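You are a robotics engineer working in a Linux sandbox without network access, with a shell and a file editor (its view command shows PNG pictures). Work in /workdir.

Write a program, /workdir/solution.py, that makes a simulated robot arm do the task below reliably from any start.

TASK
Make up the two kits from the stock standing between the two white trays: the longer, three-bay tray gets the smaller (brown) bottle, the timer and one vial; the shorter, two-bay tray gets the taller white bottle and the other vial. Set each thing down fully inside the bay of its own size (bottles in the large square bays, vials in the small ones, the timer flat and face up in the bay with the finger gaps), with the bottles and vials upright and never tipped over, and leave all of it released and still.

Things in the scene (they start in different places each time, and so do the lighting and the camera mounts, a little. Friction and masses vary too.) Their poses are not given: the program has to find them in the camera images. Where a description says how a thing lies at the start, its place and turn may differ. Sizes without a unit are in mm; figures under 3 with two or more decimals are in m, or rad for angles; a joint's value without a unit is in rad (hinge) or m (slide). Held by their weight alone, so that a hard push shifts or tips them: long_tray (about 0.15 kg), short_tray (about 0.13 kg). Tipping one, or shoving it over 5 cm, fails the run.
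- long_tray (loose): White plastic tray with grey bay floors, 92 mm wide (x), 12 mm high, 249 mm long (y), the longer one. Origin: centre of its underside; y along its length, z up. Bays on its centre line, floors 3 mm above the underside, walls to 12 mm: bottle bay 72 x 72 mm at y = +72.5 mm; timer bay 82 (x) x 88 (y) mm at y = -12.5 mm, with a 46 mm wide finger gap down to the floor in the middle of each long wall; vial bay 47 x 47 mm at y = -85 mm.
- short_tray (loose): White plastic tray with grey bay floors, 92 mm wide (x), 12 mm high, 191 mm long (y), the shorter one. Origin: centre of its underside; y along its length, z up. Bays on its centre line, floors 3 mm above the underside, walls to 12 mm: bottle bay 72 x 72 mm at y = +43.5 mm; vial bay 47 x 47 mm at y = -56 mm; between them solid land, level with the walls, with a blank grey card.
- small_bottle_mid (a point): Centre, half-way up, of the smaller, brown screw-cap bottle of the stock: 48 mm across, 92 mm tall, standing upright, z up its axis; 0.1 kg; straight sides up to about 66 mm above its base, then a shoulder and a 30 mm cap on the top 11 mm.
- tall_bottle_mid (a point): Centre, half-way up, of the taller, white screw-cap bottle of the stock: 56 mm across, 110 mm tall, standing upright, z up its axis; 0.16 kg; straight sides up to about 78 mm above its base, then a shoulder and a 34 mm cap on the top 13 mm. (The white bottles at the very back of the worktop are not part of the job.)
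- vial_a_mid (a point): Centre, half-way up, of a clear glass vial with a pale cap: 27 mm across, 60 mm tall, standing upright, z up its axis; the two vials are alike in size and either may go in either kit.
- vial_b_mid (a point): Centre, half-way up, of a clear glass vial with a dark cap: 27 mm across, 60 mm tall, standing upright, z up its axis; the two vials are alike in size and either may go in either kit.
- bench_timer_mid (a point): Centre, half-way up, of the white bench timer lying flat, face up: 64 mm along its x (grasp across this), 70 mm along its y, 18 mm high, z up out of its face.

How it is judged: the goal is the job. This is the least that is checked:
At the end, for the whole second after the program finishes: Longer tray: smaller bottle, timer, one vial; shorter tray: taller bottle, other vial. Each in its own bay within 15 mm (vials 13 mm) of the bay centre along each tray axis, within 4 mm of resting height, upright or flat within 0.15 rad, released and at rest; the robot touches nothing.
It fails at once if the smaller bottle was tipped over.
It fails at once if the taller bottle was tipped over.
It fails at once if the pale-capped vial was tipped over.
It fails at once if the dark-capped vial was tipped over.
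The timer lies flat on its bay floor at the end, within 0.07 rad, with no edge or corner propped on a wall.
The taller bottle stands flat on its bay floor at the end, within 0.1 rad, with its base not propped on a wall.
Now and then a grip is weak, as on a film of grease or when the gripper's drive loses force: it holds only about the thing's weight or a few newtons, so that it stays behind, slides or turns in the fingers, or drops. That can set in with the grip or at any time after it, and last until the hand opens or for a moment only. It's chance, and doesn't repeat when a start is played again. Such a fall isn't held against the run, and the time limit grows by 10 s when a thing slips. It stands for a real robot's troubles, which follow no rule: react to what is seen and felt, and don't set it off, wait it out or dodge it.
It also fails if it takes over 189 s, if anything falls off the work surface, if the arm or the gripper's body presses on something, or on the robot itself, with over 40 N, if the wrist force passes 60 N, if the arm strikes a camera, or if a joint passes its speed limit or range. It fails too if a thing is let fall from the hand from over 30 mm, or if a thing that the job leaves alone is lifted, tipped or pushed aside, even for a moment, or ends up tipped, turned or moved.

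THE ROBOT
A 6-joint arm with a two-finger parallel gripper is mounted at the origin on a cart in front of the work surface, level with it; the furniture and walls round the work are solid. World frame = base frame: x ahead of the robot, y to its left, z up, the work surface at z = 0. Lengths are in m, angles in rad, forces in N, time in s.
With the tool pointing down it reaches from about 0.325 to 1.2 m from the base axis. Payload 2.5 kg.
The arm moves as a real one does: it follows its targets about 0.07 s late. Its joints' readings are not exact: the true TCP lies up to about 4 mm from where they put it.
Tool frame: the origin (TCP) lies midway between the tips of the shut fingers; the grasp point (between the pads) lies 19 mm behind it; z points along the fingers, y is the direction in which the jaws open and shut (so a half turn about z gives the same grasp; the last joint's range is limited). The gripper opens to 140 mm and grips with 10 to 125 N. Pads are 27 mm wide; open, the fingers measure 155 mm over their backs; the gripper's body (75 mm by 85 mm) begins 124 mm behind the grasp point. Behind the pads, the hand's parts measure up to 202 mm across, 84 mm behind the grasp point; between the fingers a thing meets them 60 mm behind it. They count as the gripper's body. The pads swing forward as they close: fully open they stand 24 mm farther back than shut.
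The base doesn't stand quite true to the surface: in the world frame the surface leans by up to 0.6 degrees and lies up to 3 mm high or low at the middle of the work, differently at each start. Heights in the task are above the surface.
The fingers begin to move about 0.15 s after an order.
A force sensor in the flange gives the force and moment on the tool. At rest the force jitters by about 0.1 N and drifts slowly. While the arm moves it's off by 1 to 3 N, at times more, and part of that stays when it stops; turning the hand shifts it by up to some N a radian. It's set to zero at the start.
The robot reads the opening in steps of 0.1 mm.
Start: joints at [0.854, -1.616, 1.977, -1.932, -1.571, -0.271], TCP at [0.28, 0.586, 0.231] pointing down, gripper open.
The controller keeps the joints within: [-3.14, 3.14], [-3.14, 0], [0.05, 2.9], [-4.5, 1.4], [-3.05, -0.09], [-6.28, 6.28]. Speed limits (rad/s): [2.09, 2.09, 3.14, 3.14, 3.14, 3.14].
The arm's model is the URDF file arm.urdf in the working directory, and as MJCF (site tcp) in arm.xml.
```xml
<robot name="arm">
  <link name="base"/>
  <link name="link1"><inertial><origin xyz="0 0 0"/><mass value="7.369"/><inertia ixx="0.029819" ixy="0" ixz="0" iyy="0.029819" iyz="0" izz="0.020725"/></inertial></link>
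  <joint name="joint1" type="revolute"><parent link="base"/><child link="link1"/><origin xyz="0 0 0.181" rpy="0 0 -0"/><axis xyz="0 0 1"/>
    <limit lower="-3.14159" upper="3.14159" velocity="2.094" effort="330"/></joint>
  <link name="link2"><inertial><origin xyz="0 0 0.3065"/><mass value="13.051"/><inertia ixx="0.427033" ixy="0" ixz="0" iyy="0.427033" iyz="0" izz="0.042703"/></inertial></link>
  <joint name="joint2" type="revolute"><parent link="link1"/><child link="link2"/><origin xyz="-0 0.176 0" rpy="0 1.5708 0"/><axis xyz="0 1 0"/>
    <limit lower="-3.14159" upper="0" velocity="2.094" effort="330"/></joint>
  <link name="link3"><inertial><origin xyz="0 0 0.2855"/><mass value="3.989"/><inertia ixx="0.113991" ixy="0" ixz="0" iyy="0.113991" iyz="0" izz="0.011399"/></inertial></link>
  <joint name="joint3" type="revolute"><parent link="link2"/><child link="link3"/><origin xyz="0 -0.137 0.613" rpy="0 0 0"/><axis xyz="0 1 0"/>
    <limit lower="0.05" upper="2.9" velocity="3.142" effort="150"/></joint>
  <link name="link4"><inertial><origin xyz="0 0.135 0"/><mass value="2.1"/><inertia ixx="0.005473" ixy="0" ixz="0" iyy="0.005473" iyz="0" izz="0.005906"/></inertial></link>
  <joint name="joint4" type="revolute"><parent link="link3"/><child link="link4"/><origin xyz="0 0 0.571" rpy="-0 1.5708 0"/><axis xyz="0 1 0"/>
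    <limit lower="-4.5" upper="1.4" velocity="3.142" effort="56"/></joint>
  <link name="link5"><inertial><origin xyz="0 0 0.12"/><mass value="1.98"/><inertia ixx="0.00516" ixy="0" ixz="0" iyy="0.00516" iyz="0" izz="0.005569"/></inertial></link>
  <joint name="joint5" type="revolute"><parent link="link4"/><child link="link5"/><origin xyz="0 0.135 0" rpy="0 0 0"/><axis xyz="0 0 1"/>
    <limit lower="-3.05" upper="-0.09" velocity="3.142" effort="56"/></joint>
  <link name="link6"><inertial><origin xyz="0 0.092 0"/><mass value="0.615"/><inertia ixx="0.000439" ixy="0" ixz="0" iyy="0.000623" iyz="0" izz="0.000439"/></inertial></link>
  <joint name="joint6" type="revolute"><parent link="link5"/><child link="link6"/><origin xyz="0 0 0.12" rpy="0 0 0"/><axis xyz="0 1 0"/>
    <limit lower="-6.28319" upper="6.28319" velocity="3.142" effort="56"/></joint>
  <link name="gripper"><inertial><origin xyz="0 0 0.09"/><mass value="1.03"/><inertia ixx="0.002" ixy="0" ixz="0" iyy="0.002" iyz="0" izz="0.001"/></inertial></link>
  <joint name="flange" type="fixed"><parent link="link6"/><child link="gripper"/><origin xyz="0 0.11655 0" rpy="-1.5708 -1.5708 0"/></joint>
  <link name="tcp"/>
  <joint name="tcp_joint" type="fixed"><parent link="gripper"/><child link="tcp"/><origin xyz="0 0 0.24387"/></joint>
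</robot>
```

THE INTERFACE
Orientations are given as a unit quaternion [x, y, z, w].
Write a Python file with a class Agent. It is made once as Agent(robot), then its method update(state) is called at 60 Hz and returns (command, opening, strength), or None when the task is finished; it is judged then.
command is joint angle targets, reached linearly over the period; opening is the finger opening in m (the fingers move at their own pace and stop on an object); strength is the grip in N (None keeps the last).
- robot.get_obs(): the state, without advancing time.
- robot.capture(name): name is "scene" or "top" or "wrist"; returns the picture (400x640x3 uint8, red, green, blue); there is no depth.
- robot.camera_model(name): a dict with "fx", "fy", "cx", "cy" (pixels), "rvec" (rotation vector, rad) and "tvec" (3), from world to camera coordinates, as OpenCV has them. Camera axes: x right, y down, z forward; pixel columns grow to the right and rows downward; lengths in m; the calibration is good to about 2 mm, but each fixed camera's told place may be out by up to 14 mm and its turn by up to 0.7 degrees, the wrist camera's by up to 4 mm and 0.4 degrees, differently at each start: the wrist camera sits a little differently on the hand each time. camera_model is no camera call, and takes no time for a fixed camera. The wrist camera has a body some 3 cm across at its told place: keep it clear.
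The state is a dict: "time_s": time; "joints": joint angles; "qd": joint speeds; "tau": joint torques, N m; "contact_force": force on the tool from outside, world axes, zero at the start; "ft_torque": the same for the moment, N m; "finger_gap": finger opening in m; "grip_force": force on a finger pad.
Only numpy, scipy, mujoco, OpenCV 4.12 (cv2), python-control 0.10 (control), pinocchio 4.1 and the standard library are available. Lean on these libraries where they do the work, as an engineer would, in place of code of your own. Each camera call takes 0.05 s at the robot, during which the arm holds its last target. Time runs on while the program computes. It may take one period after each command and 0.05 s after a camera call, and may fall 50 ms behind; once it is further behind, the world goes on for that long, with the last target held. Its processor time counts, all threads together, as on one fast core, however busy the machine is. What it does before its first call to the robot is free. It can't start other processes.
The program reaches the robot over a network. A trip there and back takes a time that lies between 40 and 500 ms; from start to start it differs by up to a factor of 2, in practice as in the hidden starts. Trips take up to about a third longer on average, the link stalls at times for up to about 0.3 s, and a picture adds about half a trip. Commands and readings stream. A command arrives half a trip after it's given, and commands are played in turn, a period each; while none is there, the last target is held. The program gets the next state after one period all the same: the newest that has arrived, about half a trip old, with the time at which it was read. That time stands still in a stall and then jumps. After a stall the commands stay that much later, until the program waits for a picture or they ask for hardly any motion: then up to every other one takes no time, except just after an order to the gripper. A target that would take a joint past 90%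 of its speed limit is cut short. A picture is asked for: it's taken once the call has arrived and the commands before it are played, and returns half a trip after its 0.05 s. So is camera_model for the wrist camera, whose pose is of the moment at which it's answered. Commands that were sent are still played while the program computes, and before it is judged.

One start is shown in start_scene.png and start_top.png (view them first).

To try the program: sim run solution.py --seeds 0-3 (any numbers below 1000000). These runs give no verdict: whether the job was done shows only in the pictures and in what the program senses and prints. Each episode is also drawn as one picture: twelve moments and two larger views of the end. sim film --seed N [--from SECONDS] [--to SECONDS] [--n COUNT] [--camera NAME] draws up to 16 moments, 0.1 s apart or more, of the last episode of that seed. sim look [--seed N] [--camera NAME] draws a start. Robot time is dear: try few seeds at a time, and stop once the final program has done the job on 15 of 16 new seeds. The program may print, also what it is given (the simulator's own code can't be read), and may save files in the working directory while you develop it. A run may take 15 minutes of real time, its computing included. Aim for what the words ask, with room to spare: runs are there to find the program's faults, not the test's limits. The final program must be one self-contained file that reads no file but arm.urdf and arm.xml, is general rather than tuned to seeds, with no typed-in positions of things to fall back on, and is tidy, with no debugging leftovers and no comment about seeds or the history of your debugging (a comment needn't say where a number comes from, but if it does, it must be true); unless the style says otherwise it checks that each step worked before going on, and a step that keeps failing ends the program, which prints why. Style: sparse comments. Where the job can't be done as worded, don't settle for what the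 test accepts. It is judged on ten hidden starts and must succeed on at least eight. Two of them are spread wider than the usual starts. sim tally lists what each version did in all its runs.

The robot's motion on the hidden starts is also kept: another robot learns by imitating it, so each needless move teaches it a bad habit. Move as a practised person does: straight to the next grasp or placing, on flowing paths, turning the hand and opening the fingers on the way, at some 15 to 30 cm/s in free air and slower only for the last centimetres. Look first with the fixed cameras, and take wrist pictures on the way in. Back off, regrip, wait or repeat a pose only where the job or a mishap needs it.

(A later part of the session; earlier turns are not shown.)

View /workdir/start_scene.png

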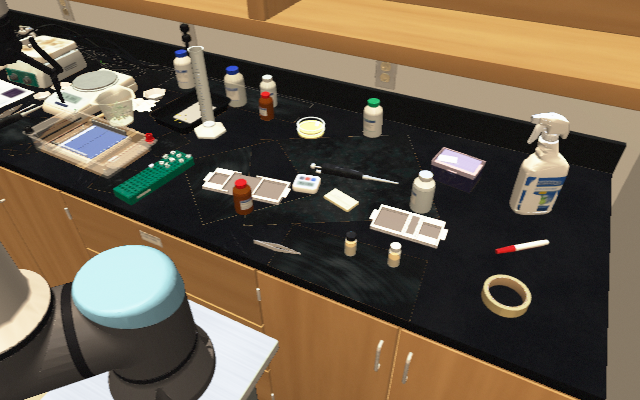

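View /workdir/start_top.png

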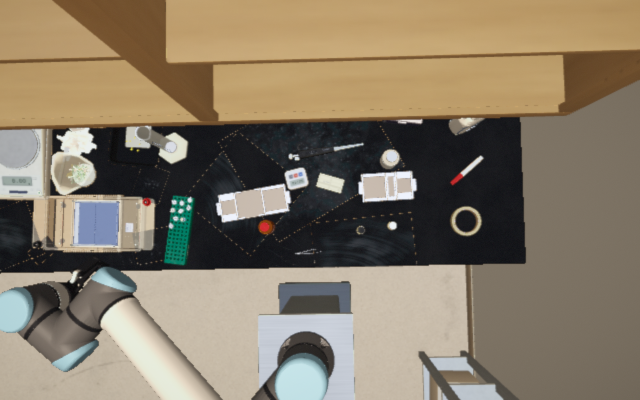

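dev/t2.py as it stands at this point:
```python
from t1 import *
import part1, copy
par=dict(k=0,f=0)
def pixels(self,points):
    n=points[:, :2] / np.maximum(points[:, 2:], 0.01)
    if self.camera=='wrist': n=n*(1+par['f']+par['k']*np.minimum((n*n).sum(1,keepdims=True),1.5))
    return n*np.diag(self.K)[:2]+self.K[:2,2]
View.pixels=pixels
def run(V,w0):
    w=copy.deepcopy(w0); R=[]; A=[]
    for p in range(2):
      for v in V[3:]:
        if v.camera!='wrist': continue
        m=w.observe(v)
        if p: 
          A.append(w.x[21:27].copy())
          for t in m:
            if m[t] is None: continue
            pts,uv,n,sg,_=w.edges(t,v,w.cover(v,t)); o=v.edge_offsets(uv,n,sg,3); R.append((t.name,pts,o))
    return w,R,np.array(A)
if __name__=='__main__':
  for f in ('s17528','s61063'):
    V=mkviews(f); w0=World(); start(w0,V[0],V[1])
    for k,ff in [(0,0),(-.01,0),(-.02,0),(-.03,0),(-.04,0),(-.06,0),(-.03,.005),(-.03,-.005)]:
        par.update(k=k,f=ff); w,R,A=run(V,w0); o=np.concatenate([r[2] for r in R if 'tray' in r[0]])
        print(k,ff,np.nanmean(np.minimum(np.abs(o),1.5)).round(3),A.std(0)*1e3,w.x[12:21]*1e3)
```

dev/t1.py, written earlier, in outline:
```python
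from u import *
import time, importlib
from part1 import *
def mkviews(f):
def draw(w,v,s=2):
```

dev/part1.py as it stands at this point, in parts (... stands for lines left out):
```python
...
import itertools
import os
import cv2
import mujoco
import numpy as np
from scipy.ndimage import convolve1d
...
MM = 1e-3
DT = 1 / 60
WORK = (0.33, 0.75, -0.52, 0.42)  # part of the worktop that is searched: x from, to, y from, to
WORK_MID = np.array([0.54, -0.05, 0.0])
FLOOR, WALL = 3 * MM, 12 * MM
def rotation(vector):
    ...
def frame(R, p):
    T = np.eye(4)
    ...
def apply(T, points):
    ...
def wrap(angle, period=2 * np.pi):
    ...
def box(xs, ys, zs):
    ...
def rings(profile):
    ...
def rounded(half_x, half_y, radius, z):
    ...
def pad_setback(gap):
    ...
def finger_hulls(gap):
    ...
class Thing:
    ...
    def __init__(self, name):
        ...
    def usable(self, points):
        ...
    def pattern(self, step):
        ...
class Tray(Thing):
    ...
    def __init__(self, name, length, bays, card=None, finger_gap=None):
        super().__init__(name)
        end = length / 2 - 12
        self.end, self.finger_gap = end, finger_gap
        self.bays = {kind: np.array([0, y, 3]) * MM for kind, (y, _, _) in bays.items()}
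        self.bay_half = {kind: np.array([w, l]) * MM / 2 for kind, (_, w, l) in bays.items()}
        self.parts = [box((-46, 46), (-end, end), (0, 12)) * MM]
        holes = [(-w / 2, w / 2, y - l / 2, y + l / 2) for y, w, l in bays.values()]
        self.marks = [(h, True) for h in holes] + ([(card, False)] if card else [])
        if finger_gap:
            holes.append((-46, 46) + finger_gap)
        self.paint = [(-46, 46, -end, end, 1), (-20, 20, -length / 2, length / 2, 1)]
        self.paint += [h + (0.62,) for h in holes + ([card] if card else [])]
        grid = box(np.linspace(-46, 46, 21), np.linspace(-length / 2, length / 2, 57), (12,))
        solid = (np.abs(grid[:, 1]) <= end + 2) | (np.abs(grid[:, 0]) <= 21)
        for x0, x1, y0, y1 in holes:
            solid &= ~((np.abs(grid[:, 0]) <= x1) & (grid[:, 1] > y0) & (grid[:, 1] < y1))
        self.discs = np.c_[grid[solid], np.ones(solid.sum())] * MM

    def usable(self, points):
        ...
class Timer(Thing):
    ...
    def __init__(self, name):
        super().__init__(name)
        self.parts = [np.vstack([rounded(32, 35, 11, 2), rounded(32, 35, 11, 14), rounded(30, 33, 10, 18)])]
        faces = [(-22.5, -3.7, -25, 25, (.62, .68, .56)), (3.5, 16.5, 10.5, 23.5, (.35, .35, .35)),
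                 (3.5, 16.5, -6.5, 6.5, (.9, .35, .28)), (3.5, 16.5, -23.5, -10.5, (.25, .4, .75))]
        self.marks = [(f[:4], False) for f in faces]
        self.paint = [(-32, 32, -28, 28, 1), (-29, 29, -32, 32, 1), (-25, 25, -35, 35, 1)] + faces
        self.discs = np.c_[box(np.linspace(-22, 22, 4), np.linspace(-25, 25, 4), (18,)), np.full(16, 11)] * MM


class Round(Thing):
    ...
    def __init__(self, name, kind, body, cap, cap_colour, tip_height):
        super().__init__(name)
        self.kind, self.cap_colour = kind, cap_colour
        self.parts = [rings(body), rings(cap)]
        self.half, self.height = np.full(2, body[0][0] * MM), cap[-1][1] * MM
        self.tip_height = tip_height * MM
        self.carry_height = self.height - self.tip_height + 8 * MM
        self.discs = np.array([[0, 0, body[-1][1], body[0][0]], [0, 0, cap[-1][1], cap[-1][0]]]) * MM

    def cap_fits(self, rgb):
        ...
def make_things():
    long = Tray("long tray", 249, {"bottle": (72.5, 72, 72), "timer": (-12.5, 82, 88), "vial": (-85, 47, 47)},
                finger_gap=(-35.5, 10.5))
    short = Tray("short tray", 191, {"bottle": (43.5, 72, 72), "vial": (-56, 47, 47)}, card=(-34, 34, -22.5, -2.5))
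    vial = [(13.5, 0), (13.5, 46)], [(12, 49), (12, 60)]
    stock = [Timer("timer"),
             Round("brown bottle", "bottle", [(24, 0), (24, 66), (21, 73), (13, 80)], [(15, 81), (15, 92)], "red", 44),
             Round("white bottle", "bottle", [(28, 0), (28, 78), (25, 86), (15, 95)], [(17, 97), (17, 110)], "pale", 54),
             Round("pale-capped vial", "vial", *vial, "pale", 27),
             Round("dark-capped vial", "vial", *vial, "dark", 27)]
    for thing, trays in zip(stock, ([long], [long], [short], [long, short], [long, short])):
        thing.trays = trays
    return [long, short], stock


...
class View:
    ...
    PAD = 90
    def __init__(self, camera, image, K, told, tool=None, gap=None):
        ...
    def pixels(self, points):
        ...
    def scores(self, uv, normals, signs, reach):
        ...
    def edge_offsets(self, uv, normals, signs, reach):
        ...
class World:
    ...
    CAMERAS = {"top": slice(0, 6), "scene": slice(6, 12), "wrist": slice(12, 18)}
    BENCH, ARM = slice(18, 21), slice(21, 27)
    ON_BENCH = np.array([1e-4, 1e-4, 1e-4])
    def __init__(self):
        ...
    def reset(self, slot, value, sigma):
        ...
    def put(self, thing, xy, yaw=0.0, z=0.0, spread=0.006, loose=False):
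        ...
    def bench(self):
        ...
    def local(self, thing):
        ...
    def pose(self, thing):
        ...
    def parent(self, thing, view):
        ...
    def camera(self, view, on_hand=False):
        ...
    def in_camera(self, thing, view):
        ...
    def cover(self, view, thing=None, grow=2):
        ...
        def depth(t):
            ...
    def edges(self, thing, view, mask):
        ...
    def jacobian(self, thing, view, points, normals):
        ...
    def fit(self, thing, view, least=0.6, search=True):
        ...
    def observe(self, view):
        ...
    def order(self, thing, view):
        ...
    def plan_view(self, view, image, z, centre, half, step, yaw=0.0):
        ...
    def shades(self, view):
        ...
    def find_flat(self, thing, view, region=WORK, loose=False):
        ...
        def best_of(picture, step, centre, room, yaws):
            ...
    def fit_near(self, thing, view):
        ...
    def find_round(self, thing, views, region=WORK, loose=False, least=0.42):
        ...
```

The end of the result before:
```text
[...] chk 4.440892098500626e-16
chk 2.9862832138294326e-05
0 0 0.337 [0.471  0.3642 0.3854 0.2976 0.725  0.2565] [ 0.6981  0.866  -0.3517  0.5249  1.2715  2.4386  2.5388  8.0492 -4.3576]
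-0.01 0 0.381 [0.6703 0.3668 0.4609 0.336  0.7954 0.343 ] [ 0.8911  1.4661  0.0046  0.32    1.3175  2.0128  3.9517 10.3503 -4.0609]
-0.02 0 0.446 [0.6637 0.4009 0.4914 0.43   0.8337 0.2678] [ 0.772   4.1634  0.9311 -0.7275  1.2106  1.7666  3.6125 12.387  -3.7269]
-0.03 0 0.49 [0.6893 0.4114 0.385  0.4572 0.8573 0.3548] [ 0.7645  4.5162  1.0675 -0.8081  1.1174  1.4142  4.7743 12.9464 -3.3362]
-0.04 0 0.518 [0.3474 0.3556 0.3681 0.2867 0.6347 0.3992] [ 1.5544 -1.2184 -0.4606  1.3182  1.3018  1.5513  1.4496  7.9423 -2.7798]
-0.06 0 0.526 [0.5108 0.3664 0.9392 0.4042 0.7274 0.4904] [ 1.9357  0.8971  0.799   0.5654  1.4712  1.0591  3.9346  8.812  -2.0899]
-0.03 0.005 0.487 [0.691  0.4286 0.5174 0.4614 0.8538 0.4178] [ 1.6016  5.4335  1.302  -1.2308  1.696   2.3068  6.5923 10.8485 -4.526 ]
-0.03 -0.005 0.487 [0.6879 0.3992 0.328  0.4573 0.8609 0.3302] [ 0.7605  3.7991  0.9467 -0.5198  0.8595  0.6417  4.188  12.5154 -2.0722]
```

```bash
cd /workdir; cat > dev/t3.py <<'E'
from t2 import *
from collections import defaultdict
G=defaultdict(list)
for f in ('s17528','s61063'):
    V=mkviews(f); w0=World(); start(w0,V[0],V[1])
    for k in (.01,0):
        par.update(k=k); w,R,A=run(V,w0); o=np.concatenate([r[2] for r in R if 'tray' in r[0]])
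        print(k,np.nanmean(np.minimum(np.abs(o),1.5)).round(3),A.std(0)*1e3,w.x[12:21]*1e3)
    for n,pts,o in R:
        for p,e in zip(pts*1e3,o):
            if 'tray' in n: key=(n,round(p[2]/12)*12,'x46' if abs(p[0])>45.9 else 'end' if abs(p[1])>(112 if 'long' in n else 83) else 'inner')
            elif n=='timer': key=(n,round(p[2]),'face' if max(abs(p[:2]))<26 and np.hypot(*p[:2])<34 and p[2]>17.9 else 'corner' if min(abs(p[:2]))>23 else 'x' if abs(p[0])>abs(p[1]) else 'y')
            else: key=(n,int(round(p[2]/4)*4) if p[2]>40 else 0 if p[2]<1 else 20,'')
            G[key].append(e)
for k in sorted(G):
    if len(G[k])>8: print(k,len(G[k]),np.nanmedian(G[k]).round(2),np.nanstd(G[k]).round(2),np.isnan(G[k]).mean().round(2))
E
export OMP_NUM_THREADS=1 OPENBLAS_NUM_THREADS=1; python dev/t3.py
```

```text
chk 4.440892098500626e-16
chk 2.863626558385901e-05
0.01 0.391 [0.3721 0.3467 0.4497 0.3513 0.7018 0.2829] [-6.893  -0.5997  4.6126  1.3153  0.5508 -0.6215 -4.0917  7.0107  0.8903]
0 0.379 [0.5261 0.3996 0.4302 0.3667 0.6967 0.253 ] [-7.5702 -0.9383  4.5245  1.4428  0.1447 -0.9722 -2.1123  5.3338  1.4891]
chk 4.440892098500626e-16
chk 2.9862832138294326e-05
0.01 0.337 [0.2503 0.3444 0.5469 0.274  0.7478 0.3476] [ 0.9774  0.7825 -0.3117  0.5336  1.4569  2.7752  1.1627  6.9586 -4.6996]
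0 0.337 [0.471  0.3642 0.3854 0.2976 0.725  0.2565] [ 0.6981  0.866  -0.3517  0.5249  1.2715  2.4386  2.5388  8.0492 -4.3576]
('brown bottle', 0, '') 133 -0.65 0.8 0.01
('brown bottle', 20, '') 53 0.01 0.47 0.0
('brown bottle', 64, '') 126 -0.54 0.54 0.0
('brown bottle', 80, '') 161 -1.09 0.77 0.09
('brown bottle', 84, '') 10 -0.83 0.37 0.0
('brown bottle', 88, '') 11 -0.3 0.65 0.0
('brown bottle', 92, '') 181 -0.54 0.69 0.0
('dark-capped vial', 0, '') 213 -0.19 0.41 0.0
('dark-capped vial', 20, '') 151 -0.05 0.33 0.0
('dark-capped vial', 44, '') 18 0.15 0.26 0.0
('dark-capped vial', 48, '') 295 -0.4 0.44 0.0
('dark-capped vial', 52, '') 21 -0.69 1.22 0.0
('dark-capped vial', 56, '') 21 -0.64 1.05 0.05
('dark-capped vial', 60, '') 296 -0.91 0.64 0.11
('long tray', 0, 'end') 27 0.29 1.01 0.04
('long tray', 0, 'x46') 135 -0.36 0.55 0.0
('long tray', 12, 'end') 43 0.81 0.53 0.0
('long tray', 12, 'inner') 315 -0.17 0.39 0.0
('long tray', 12, 'x46') 251 -0.0 0.29 0.0
('pale-capped vial', 0, '') 127 -0.39 0.44 0.0
('pale-capped vial', 20, '') 93 -0.13 0.33 0.0
('pale-capped vial', 44, '') 9 -0.27 0.2 0.0
('pale-capped vial', 48, '') 168 -0.21 0.96 0.02
('pale-capped vial', 52, '') 9 -0.11 0.68 0.0
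('pale-capped vial', 56, '') 11 -0.42 0.71 0.0
('pale-capped vial', 60, '') 153 -0.48 0.48 0.0
('short tray', 0, 'end') 60 0.09 0.46 0.0
('short tray', 0, 'x46') 125 -0.22 0.74 0.0
('short tray', 12, 'end') 63 0.81 0.36 0.0
('short tray', 12, 'inner') 365 -0.22 0.46 0.0
('short tray', 12, 'x46') 352 -0.06 0.24 0.0
('timer', 2, 'corner') 41 -0.38 0.39 0.0
('timer', 2, 'x') 61 0.0 0.28 0.0
('timer', 2, 'y') 64 0.07 0.71 0.02
('timer', 14, 'corner') 62 -0.56 0.39 0.02
('timer', 14, 'x') 94 -0.24 0.25 0.0
('timer', 14, 'y') 62 -0.18 0.82 0.0
('timer', 18, 'face') 490 -0.09 0.32 0.0
('timer', 18, 'y') 25 -0.43 0.7 0.08
('white bottle', 0, '') 151 -0.61 0.53 0.0
('white bottle', 20, '') 69 0.12 0.23 0.0
('white bottle', 48, '') 10 0.1 0.28 0.0
('white bottle', 80, '') 181 -0.31 0.29 0.0
('white bottle', 88, '') 9 0.46 0.16 0.0
('white bottle', 96, '') 212 -0.29 0.58 0.0
('white bottle', 100, '') 10 0.59 0.91 0.0
('white bottle', 104, '') 14 -0.92 0.76 0.07
('white bottle', 108, '') 13 -0.04 1.07 0.0
('white bottle', 112, '') 220 -0.2 0.83 0.05
```

```bash
cd /workdir; python - <<'E'
s=open('dev/part1.py').read()
s=s.replace("end = length / 2 - 12","end = length / 2 - 11.3")
s=s.replace("rounded(32, 35, 11, 2), rounded(32, 35, 11, 14), rounded(30, 33, 10, 18)","rounded(32, 35, 12, 2), rounded(32, 35, 12, 13), rounded(29.5, 32.5, 10, 18)")
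s=s.replace("vial = [(13.5, 0), (13.5, 46)], [(12, 49), (12, 60)]","vial = [(13, 0), (13.5, 2), (13.5, 46)], [(11.5, 49), (11.5, 60)]\n    brown = [(23, 0), (24, 3), (24, 64), (21, 72), (13, 80)], [(14.5, 82), (14.5, 92)]\n    white = [(27, 0), (28, 3), (28, 77), (25, 86), (15, 95)], [(17, 97), (17, 110)]")
s=s.replace('[(24, 0), (24, 66), (21, 73), (13, 80)], [(15, 81), (15, 92)], "red"','*brown, "red"').replace('[(28, 0), (28, 78), (25, 86), (15, 95)], [(17, 97), (17, 110)], "pale"','*white, "pale"')
s=s.replace("np.full(2, body[0][0] * MM)","np.full(2, body[1][0] * MM)").replace("body[-1][1], body[0][0]]","body[-1][1], body[1][0]]")
open('dev/part1.py','w').write(s)
E
mkdir -p looks; for i in $(seq 0 23); do cp pics/look_$((4+2*i)).png looks/top_$((10+i)).png; cp pics/look_$((5+2*i)).png looks/scene_$((10+i)).png; done
for s in $(seq 34 89); do for c in top scene; do f=$(sim look --seed $s --camera $c | awk '{print $2}'); mv $f looks/${c}_$s.png; done; done; ls looks | wc -l
cat > dev/reg.py <<'E'
from t1 import *
V=mkviews('s61063'); w=World(); start(w,V[0],V[1])
for v in V[3:]:
    if v.camera=='wrist': w.observe(v)
sift=cv2.SIFT_create(contrastThreshold=.02); out={}
for v in V[:2]:
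    T=w.camera(v)@w.bench(); H=v.K@np.c_[T[:3,0],T[:3,1],T[:3,3]+.01*T[:3,2]]
    k0,d0=sift.detectAndCompute(cv2.cvtColor(v.image,cv2.COLOR_RGB2GRAY),None)
    X=cv2.perspectiveTransform(np.array([[k.pt for k in k0]]),np.linalg.inv(H))[0]
    ok=(X[:,0]>.29)&(X[:,0]<(.76 if v.camera=='top' else .95))&(X[:,1]>-.75)&(X[:,1]<.85); X=X[ok]; d0=d0[ok]
    for s in range(10,90):
        im=cv2.imread(f'looks/{v.camera}_{s}.png')[:,:,::-1].copy()
        k1,d1=sift.detectAndCompute(cv2.cvtColor(im,cv2.COLOR_RGB2GRAY),None)
        M=[a for a,b in cv2.BFMatcher().knnMatch(d0,d1,k=2) if a.distance<.8*b.distance]
        P=np.array([[*X[m.queryIdx],.01] for m in M]); U=np.array([k1[m.trainIdx].pt for m in M])
        from scipy.optimize import least_squares
        def res(d):
            Tc=frame(rotation(d[:3]),d[3:])@T; return np.r_[(v.pixels(apply(Tc,P))-U).ravel(),d/.03]
        d=np.zeros(6)
        for fs in (10,3,1): d=least_squares(res,d,loss='cauchy',f_scale=fs).x
        out[v.camera,s]=(im,v.K,frame(rotation(d[:3]),d[3:])@T)
pickle.dump(out,open('data/looks.pkl','wb'))
E
cat > dev/t4.py <<'E'
from t1 import *
L=pickle.load(open('data/looks.pkl','rb')); rng=np.random.default_rng(0); ims=[]; X=[]
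for s in range(10,90):
    V=[]
    for c in ('top','scene'):
        im,K,T=L[c,s]; V.append(View(c,im,K,frame(rotation(rng.uniform(-1,1,3)*.008),rng.uniform(-1,1,3)*.009)@T))
    w=World(); r=start(w,*V)
    print(s,str(r).replace('np.','').replace('float64',''))
    X.append([w.x[t.slot][[0,1,5]] for t in w.things])
    im=cv2.resize(V[0].image[:,:,::-1],None,fx=1.3,fy=1.3)
    for t,c in zip(w.things,[(0,255,0),(255,255,0),(255,0,255),(0,255,255),(255,0,0),(0,255,0),(0,0,255)]):
        if t.known:
            T=w.in_camera(t,V[0]); p=(V[0].pixels(apply(T,np.array([[0,0,t.height],[0.03,0,t.height],[0,.07,t.height]])))*1.3).astype(int)
            if isinstance(t,Round): cv2.circle(im,p[0],14,c,1)
            else: cv2.line(im,p[0],p[1 if t.name=='timer' else 2],c,2)
    im=im[140:360,210:640]; cv2.putText(im,str(s),(3,15),0,.5,(255,255,255)); ims.append(im)
for g in range(2): cv2.imwrite(f'pics/d{g}.png',np.vstack([np.hstack(ims[40*g+5*i:40*g+5*i+5]) for i in range(8)]))
X=np.array(X); X[:,:2,2]=wrap(X[:,:2,2],np.pi); print(X.min(0),X.max(0))
E
export OMP_NUM_THREADS=1 OPENBLAS_NUM_THREADS=1; python dev/reg.py; python dev/t4.py
```

```text
160
chk 4.440892098500626e-16
chk 2.9862832138294326e-05
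10 [True_, True_, True_, (1.0), (0.96), (0.85), (True_, 0.79), (True_, 0.92), (True_, 0.89), (True_, 0.73)]
11 [True_, True_, True_, (0.97), (0.87), (1.0), (True_, 0.85), (True_, 0.79), (True_, 0.82), (True_, 0.77)]
12 [True_, True_, True_, (0.92), (0.98), (1.0), (True_, 0.74), (True_, 0.84), (True_, 0.88), (True_, 0.73)]
13 [True_, True_, True_, (0.99), (0.94), (0.93), (True_, 0.83), (True_, 0.94), (True_, 0.9), (True_, 0.69)]
14 [True_, True_, True_, (1.0), (0.98), (1.0), (True_, 0.87), (True_, 0.91), (True_, 0.86), (True_, 0.63)]
15 [True_, True_, True_, (1.0), (0.89), (1.0), (True_, 0.85), (True_, 0.82), (True_, 0.89), (True_, 0.61)]
16 [True_, True_, True_, (1.0), (0.89), (1.0), (True_, 0.86), (True_, 0.94), (True_, 0.9), (True_, 0.8)]
17 [True_, True_, True_, (0.92), (0.98), (1.0), (True_, 0.88), (True_, 0.91), (True_, 0.82), (True_, 0.78)]
18 [True_, True_, True_, (1.0), (0.95), (1.0), (True_, 0.84), (True_, 0.87), (True_, 0.89), (True_, 0.58)]
19 [True_, True_, True_, (0.99), (1.0), (0.68), (True_, 0.65), (True_, 0.92), (True_, 0.89), (True_, 0.67)]
20 [True_, True_, True_, (0.99), (0.97), (1.0), (True_, 0.9), (True_, 0.86), (True_, 0.85), (True_, 0.74)]
21 [True_, True_, True_, (1.0), (1.0), (1.0), (True_, 0.9), (True_, 0.92), (True_, 0.89), (True_, 0.67)]
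22 [True_, True_, True_, (0.97), (0.77), (0.98), (True_, 0.84), (True_, 0.84), (True_, 0.87), (True_, 0.71)]
23 [True_, True_, True_, (1.0), (0.84), (1.0), (True_, 0.89), (True_, 0.81), (True_, 0.78), (True_, 0.62)]
24 [True_, True_, True_, (1.0), (0.97), (1.0), (True_, 0.68), (True_, 0.91), (True_, 0.88), (True_, 0.74)]
25 [True_, True_, True_, (1.0), (0.95), (1.0), (True_, 0.86), (True_, 0.81), (True_, 0.86), (True_, 0.74)]
26 [True_, True_, True_, (1.0), (0.86), (1.0), (True_, 0.83), (True_, 0.85), (True_, 0.85), (True_, 0.69)]
27 [True_, True_, True_, (0.98), (1.0), (1.0), (True_, 0.89), (True_, 0.92), (True_, 0.89), (True_, 0.72)]
28 [True_, True_, True_, (1.0), (1.0), (1.0), (True_, 0.87), (True_, 0.94), (True_, 0.9), (True_, 0.71)]
29 [True_, True_, True_, (0.87), (0.98), (0.89), (True_, 0.9), (True_, 0.84), (True_, 0.88), (True_, 0.73)]
30 [True_, True_, True_, (0.99), (0.92), (1.0), (True_, 0.88), (True_, 0.85), (True_, 0.87), (True_, 0.69)]
31 [True_, True_, True_, (1.0), (0.89), (1.0), (True_, 0.83), (True_, 0.84), (True_, 0.86), (True_, 0.7)]
32 [True_, True_, True_, (0.99), (0.98), (1.0), (True_, 0.85), (True_, 0.87), (True_, 0.81), (True_, 0.72)]
33 [True_, True_, True_, (0.99), (0.98), (1.0), (True_, 0.86), (True_, 0.92), (True_, 0.86), (True_, 0.71)]
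34 [True_, True_, True_, (0.91), (0.98), (1.0), (True_, 0.82), (True_, 0.93), (True_, 0.84), (True_, 0.72)]
35 [True_, True_, True_, (1.0), (0.98), (0.9), (True_, 0.88), (True_, 0.88), (True_, 0.86), (True_, 0.65)]
36 [True_, True_, True_, (1.0), (1.0), (1.0), (True_, 0.88), (True_, 0.93), (True_, 0.84), (True_, 0.77)]
37 [True_, True_, True_, (0.92), (0.92), (1.0), (True_, 0.8), (True_, 0.8), (True_, 0.88), (True_, 0.65)]
38 [True_, True_, True_, (1.0), (0.95), (1.0), (True_, 0.83), (True_, 0.89), (True_, 0.6), (True_, 0.72)]
39 [True_, True_, True_, (1.0), (0.95), (0.93), (True_, 0.8), (True_, 0.92), (True_, 0.88), (True_, 0.63)]
40 [True_, True_, True_, (1.0), (1.0), (0.98), (True_, 0.88), (True_, 0.92), (True_, 0.88), (True_, 0.7)]
41 [True_, True_, True_, (1.0), (0.95), (1.0), (True_, 0.8), (True_, 0.85), (True_, 0.89), (True_, 0.64)]
42 [True_, True_, True_, (1.0), (0.97), (1.0), (True_, 0.88), (True_, 0.82), (True_, 0.89), (True_, 0.67)]
43 [True_, True_, True_, (1.0), (0.94), (1.0), (True_, 0.85), (True_, 0.8), (True_, 0.87), (True_, 0.68)]
44 [True_, True_, True_, (0.99), (0.87), (0.9), (True_, 0.85), (True_, 0.91), (True_, 0.89), (True_, 0.67)]
45 [True_, True_, True_, (1.0), (0.96), (1.0), (True_, 0.89), (True_, 0.9), (False, 0.83), (True_, 0.58)]
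46 [True_, True_, True_, (0.89), (0.92), (1.0), (True_, 0.76), (True_, 0.88), (True_, 0.87), (True_, 0.71)]
47 [True_, True_, True_, (1.0), (0.89), (1.0), (True_, 0.83), (True_, 0.87), (True_, 0.87), (True_, 0.78)]
48 [True_, True_, True_, (0.95), (0.97), (1.0), (True_, 0.81), (True_, 0.89), (True_, 0.9), (True_, 0.66)]
49 [True_, True_, True_, (1.0), (0.96), (1.0), (True_, 0.84), (True_, 0.93), (True_, 0.86), (True_, 0.7)]
50 [True_, True_, True_, (1.0), (0.95), (1.0), (True_, 0.87), (True_, 0.93), (True_, 0.84), (True_, 0.77)]
51 [True_, True_, True_, (0.82), (0.98), (1.0), (True_, 0.88), (True_, 0.89), (True_, 0.86), (True_, 0.75)]
52 [True_, True_, True_, (0.85), (0.89), (1.0), (True_, 0.88), (True_, 0.87), (True_, 0.87), (True_, 0.69)]
53 [True_, True_, True_, (0.99), (0.98), (0.93), (True_, 0.91), (True_, 0.93), (True_, 0.89), (True_, 0.6)]
54 [True_, True_, True_, (1.0), (0.98), (1.0), (True_, 0.84), (True_, 0.92), (True_, 0.83), (True_, 0.63)]
55 [True_, True_, True_, (1.0), (1.0), (1.0), (True_, 0.83), (True_, 0.92), (True_, 0.86), (True_, 0.68)]
56 [True_, True_, True_, (1.0), (0.94), (1.0), (True_, 0.84), (True_, 0.9), (True_, 0.82), (True_, 0.85)]
57 [True_, True_, True_, (1.0), (1.0), (1.0), (True_, 0.79), (True_, 0.82), (True_, 0.89), (True_, 0.75)]
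58 [True_, True_, True_, (1.0), (0.98), (1.0), (True_, 0.85), (True_, 0.9), (True_, 0.88), (True_, 0.76)]
59 [True_, True_, True_, (1.0), (0.83), (1.0), (True_, 0.81), (True_, 0.92), (True_, 0.9), (True_, 0.66)]
60 [True_, True_, True_, (0.92), (0.95), (1.0), (True_, 0.89), (True_, 0.86), (True_, 0.88), (True_, 0.54)]
61 [True_, True_, True_, (0.99), (1.0), (1.0), (True_, 0.87), (True_, 0.88), (True_, 0.89), (True_, 0.74)]
62 [True_, True_, True_, (0.94), (0.98), (0.95), (True_, 0.9), (True_, 0.91), (True_, 0.76), (True_, 0.7)]
63 [True_, True_, True_, (1.0), (0.98), (1.0), (True_, 0.9), (True_, 0.91), (True_, 0.85), (True_, 0.67)]
64 [True_, True_, True_, (0.98), (0.9), (1.0), (True_, 0.84), (True_, 0.91), (True_, 0.89), (True_, 0.7)]
65 [True_, True_, True_, (0.98), (1.0), (1.0), (True_, 0.91), (True_, 0.91), (True_, 0.86), (True_, 0.69)]
66 [True_, True_, True_, (0.97), (1.0), (1.0), (True_, 0.84), (True_, 0.83), (True_, 0.9), (True_, 0.73)]
67 [True_, True_, True_, (0.97), (0.9), (1.0), (True_, 0.87), (True_, 0.92), (True_, 0.87), (True_, 0.71)]
68 [True_, True_, True_, (1.0), (0.98), (1.0), (True_, 0.88), (True_, 0.91), (True_, 0.86), (True_, 0.63)]
69 [True_, True_, True_, (0.75), (0.9), (1.0), (True_, 0.8), (True_, 0.86), (True_, 0.88), (True_, 0.72)]
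70 [True_, True_, True_, (1.0), (0.98), (1.0), (True_, 0.89), (True_, 0.85), (True_, 0.83), (True_, 0.76)]
71 [True_, True_, True_, (1.0), (0.89), (1.0), (True_, 0.86), (True_, 0.84), (True_, 0.87), (True_, 0.61)]
72 [True_, True_, True_, (0.94), (0.9), (1.0), (True_, 0.78), (True_, 0.9), (True_, 0.84), (True_, 0.61)]
73 [True_, True_, True_, (1.0), (1.0), (1.0), (True_, 0.86), (True_, 0.85), (True_, 0.87), (True_, 0.62)]
74 [True_, True_, True_, (1.0), (0.98), (1.0), (True_, 0.89), (True_, 0.87), (True_, 0.86), (True_, 0.55)]
75 [True_, True_, True_, (1.0), (0.97), (1.0), (True_, 0.84), (True_, 0.89), (True_, 0.9), (True_, 0.74)]
76 [True_, True_, True_, (1.0), (0.94), (1.0), (True_, 0.87), (True_, 0.79), (True_, 0.85), (True_, 0.7)]
77 [True_, True_, True_, (0.99), (0.98), (1.0), (True_, 0.87), (True_, 0.85), (True_, 0.8), (True_, 0.68)]
78 [True_, True_, True_, (1.0), (1.0), (1.0), (True_, 0.88), (True_, 0.89), (True_, 0.85), (True_, 0.68)]
79 [True_, True_, True_, (0.99), (0.98), (1.0), (True_, 0.85), (True_, 0.9), (True_, 0.86), (True_, 0.68)]
80 [True_, True_, True_, (0.88), (0.98), (1.0), (True_, 0.81), (True_, 0.89), (True_, 0.81), (True_, 0.68)]
81 [True_, True_, True_, (1.0), (0.98), (1.0), (True_, 0.88), (True_, 0.92), (False, 0.9), (True_, 0.5)]
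82 [True_, True_, True_, (0.99), (0.92), (1.0), (True_, 0.9), (True_, 0.91), (False, 0.79), (True_, 0.77)]
83 [True_, True_, True_, (1.0), (0.98), (0.9), (True_, 0.84), (True_, 0.88), (True_, 0.88), (True_, 0.65)]
84 [True_, True_, True_, (1.0), (0.98), (0.89), (True_, 0.83), (True_, 0.84), (True_, 0.88), (True_, 0.72)]
85 [True_, True_, True_, (0.99), (0.98), (0.78), (True_, 0.78), (True_, 0.92), (True_, 0.86), (True_, 0.66)]
86 [True_, True_, True_, (1.0), (0.98), (1.0), (True_, 0.86), (True_, 0.81), (True_, 0.78), (True_, 0.7)]
87 [True_, True_, True_, (1.0), (1.0), (1.0), (True_, 0.92), (True_, 0.92), (True_, 0.9), (True_, 0.75)]
88 [True_, True_, True_, (0.99), (0.94), (1.0), (True_, 0.89), (True_, 0.94), (True_, 0.89), (True_, 0.67)]
89 [True_, True_, True_, (0.91), (1.0), (1.0), (True_, 0.85), (True_, 0.86), (True_, 0.89), (True_, 0.68)]
[[ 0.3805 -0.3812 -0.1496]
 [ 0.3816 -0.3865 -0.1512]
 [ 0.3534 -0.3199 -0.6269]
 [ 0.3801 -0.2701 -0.    ]
 [ 0.3535 -0.3305 -0.    ]
 [ 0.3341 -0.3279 -0.    ]
 [ 0.3388 -0.3331 -0.    ]] [[0.6203 0.2528 0.149 ]
 [0.626  0.2612 0.1535]
 [0.6811 0.1724 0.4944]
 [0.6885 0.199  0.    ]
 [0.6725 0.2045 0.    ]
 [0.688  0.2117 0.    ]
 [0.6745 0.2114 0.    ]]
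```

View /workdir/pics/d0.png

View /workdir/pics/d1.png

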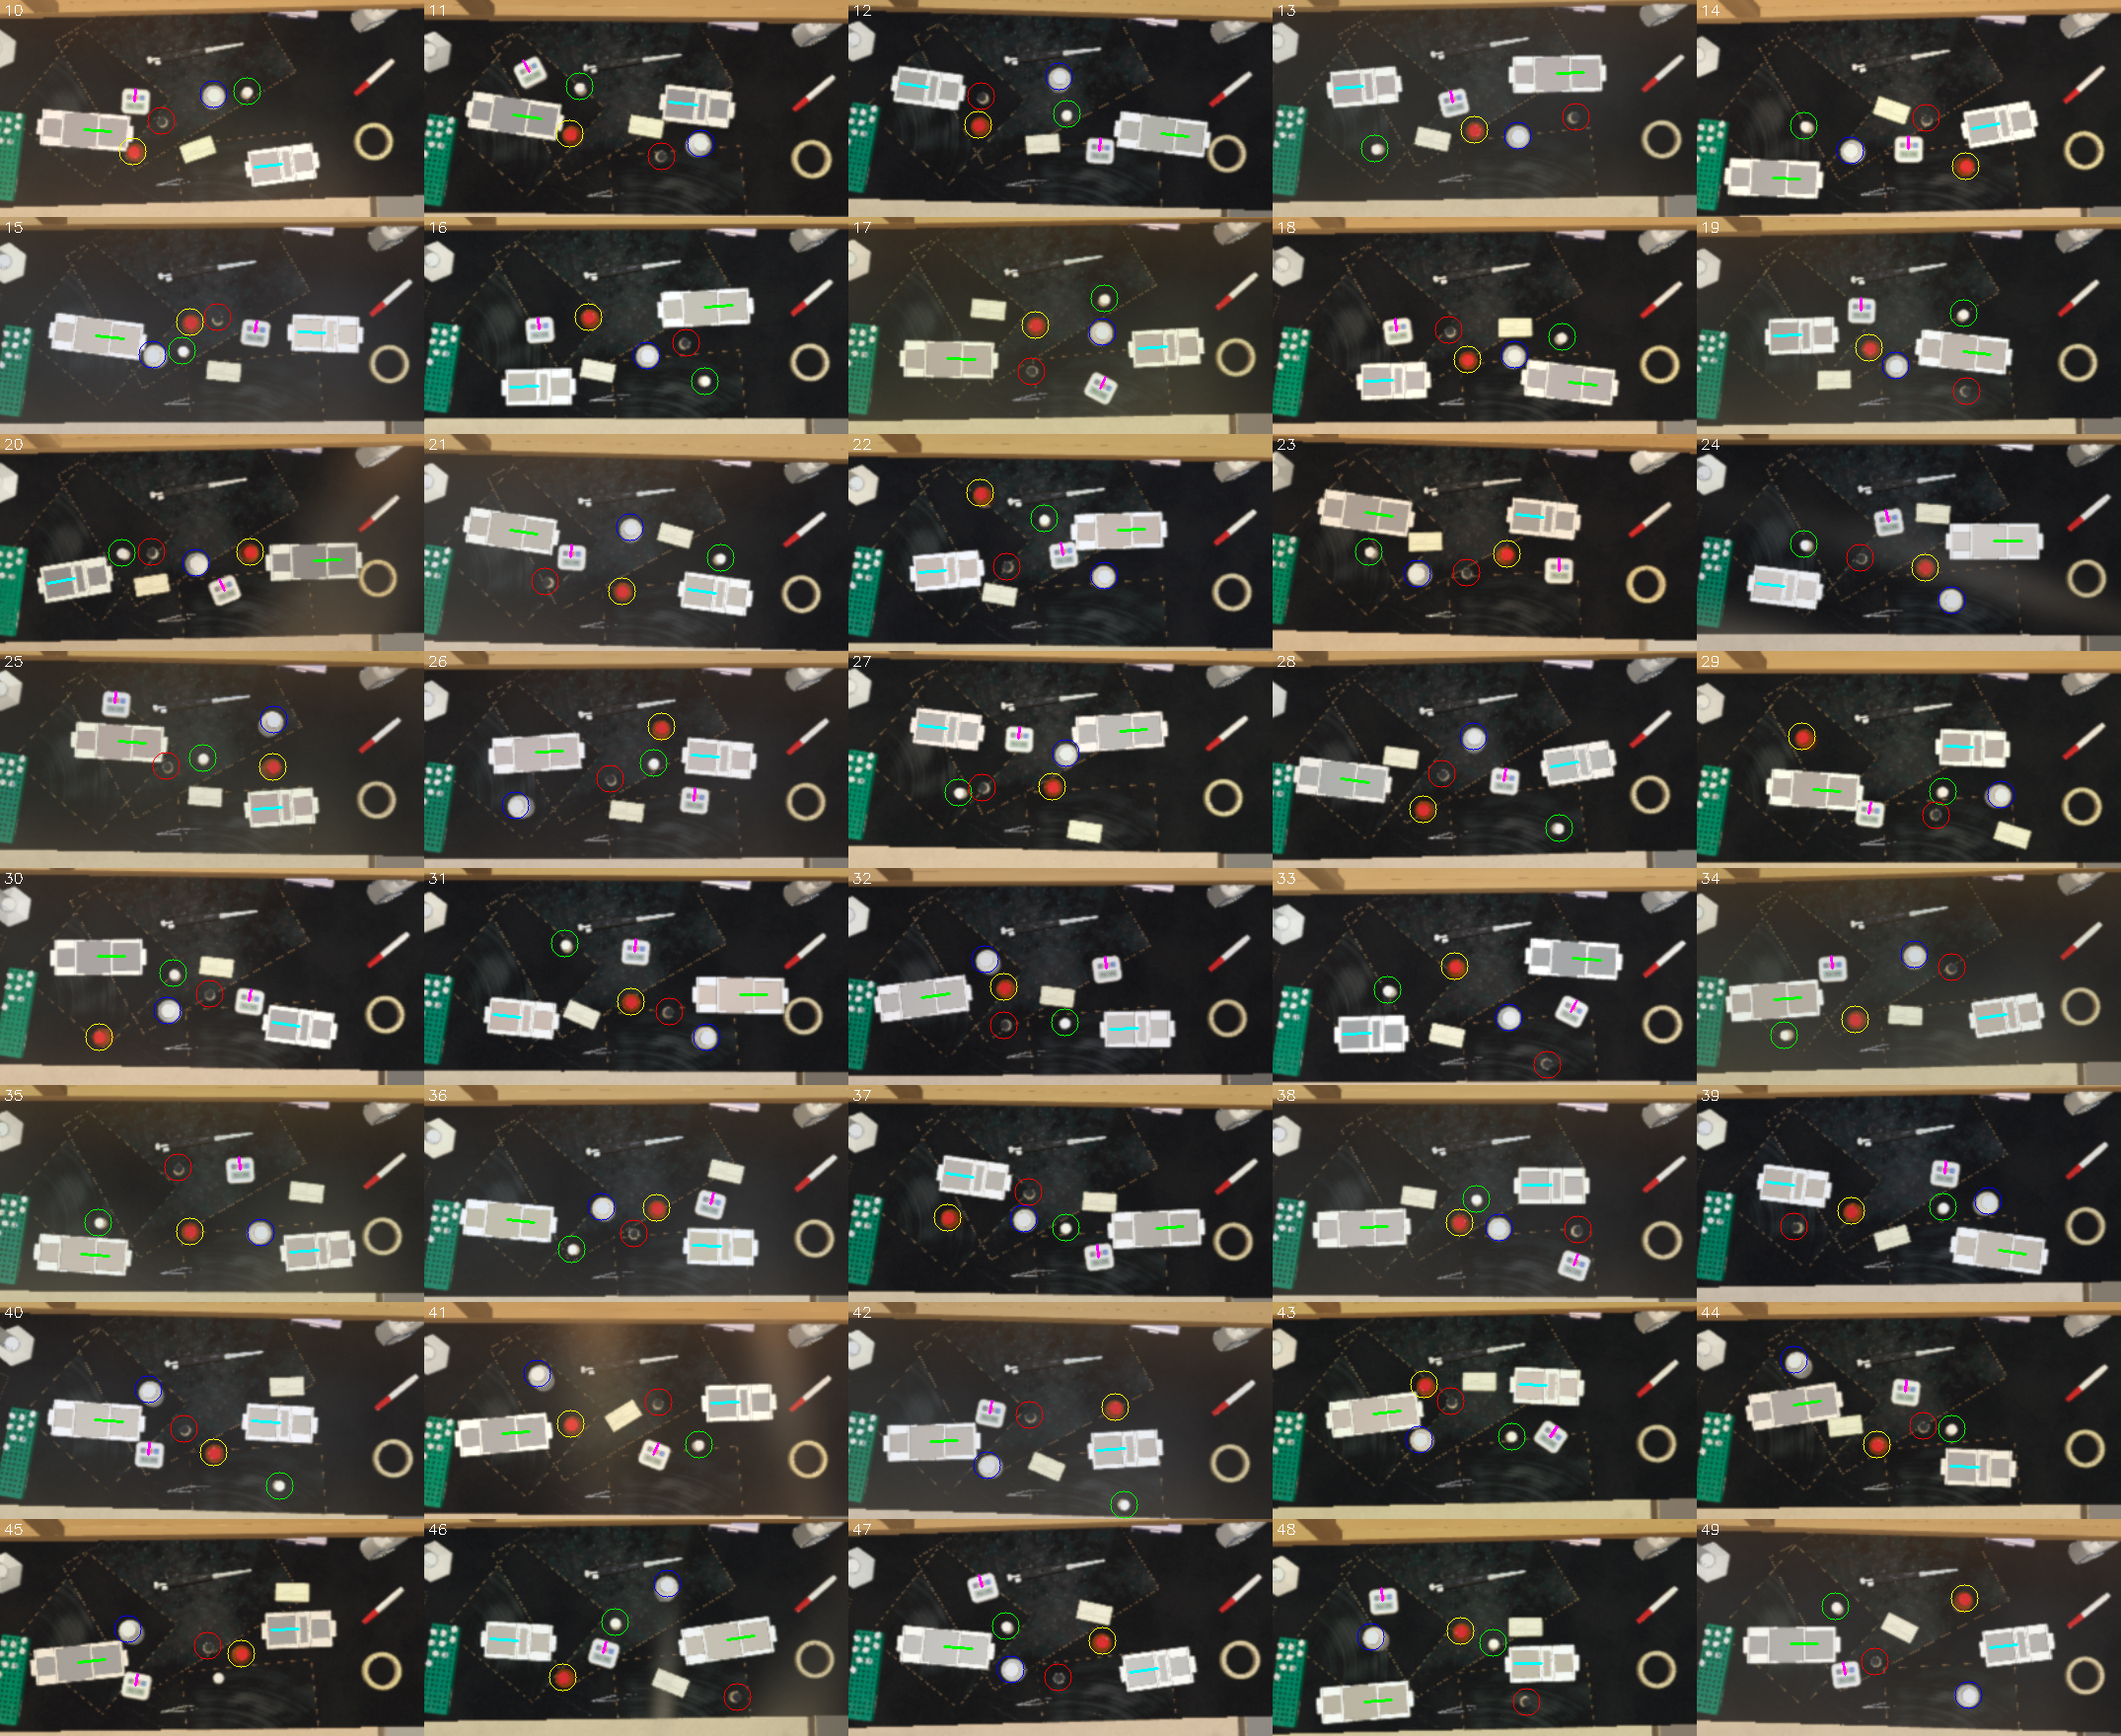

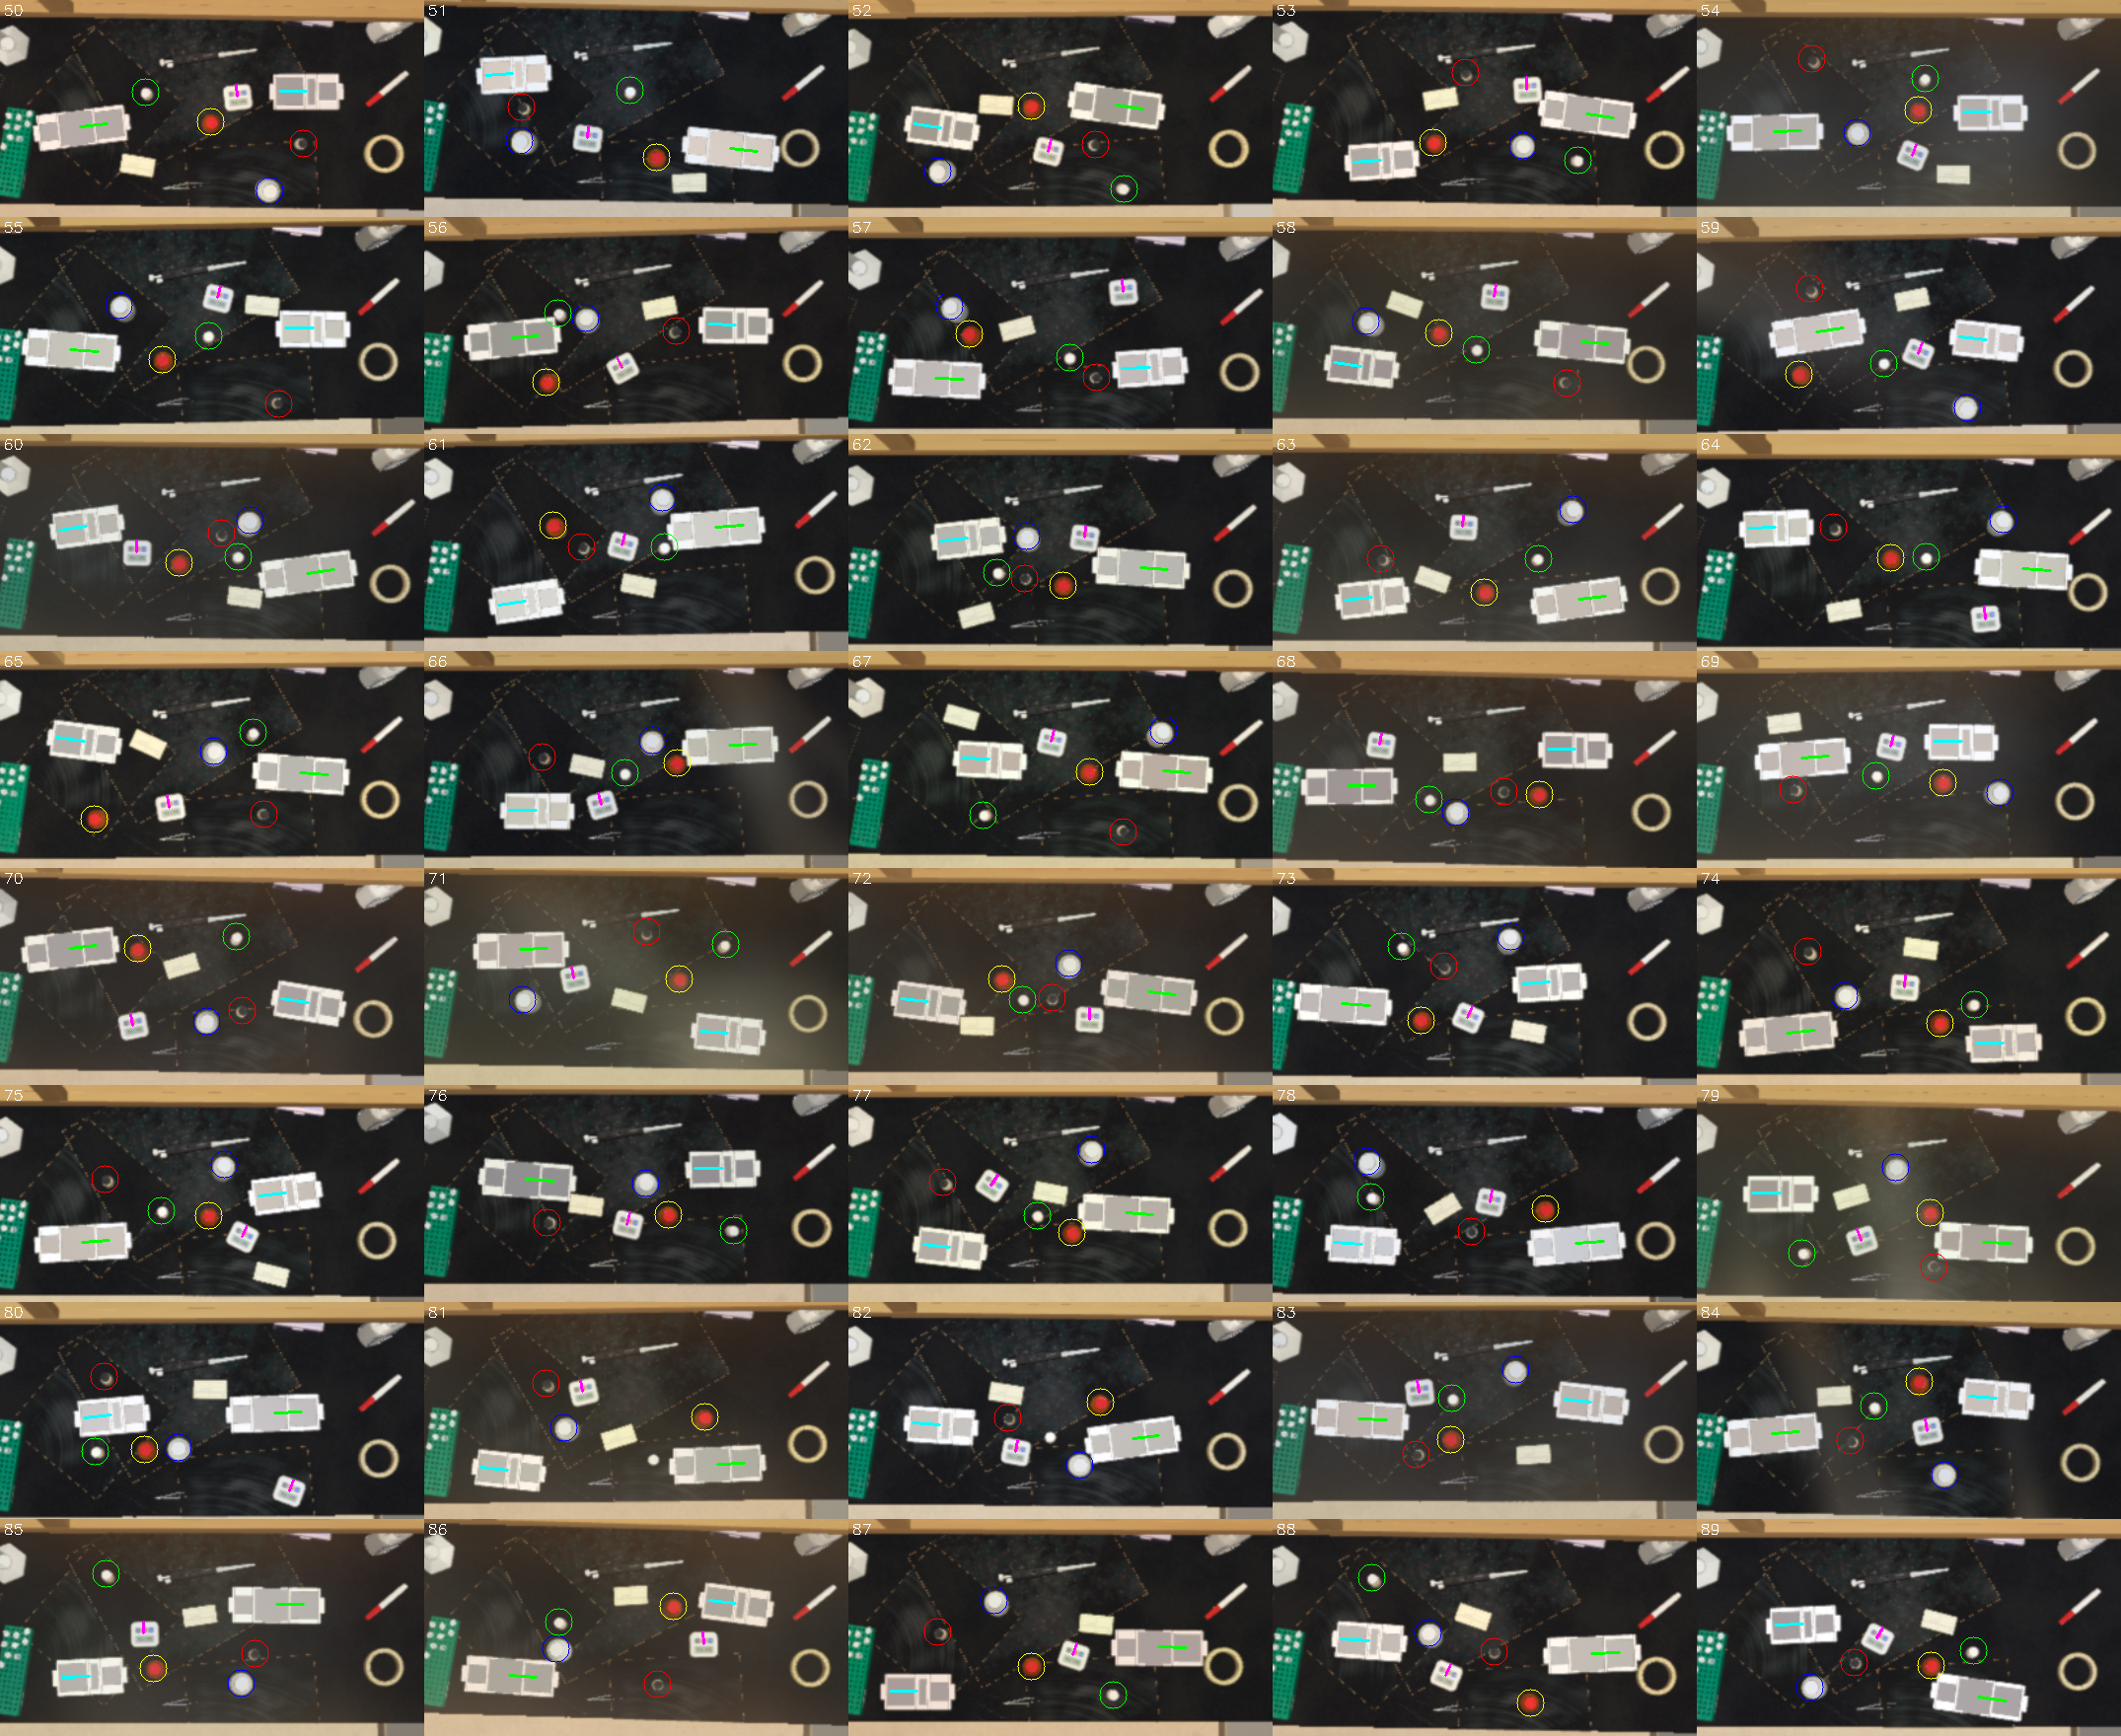

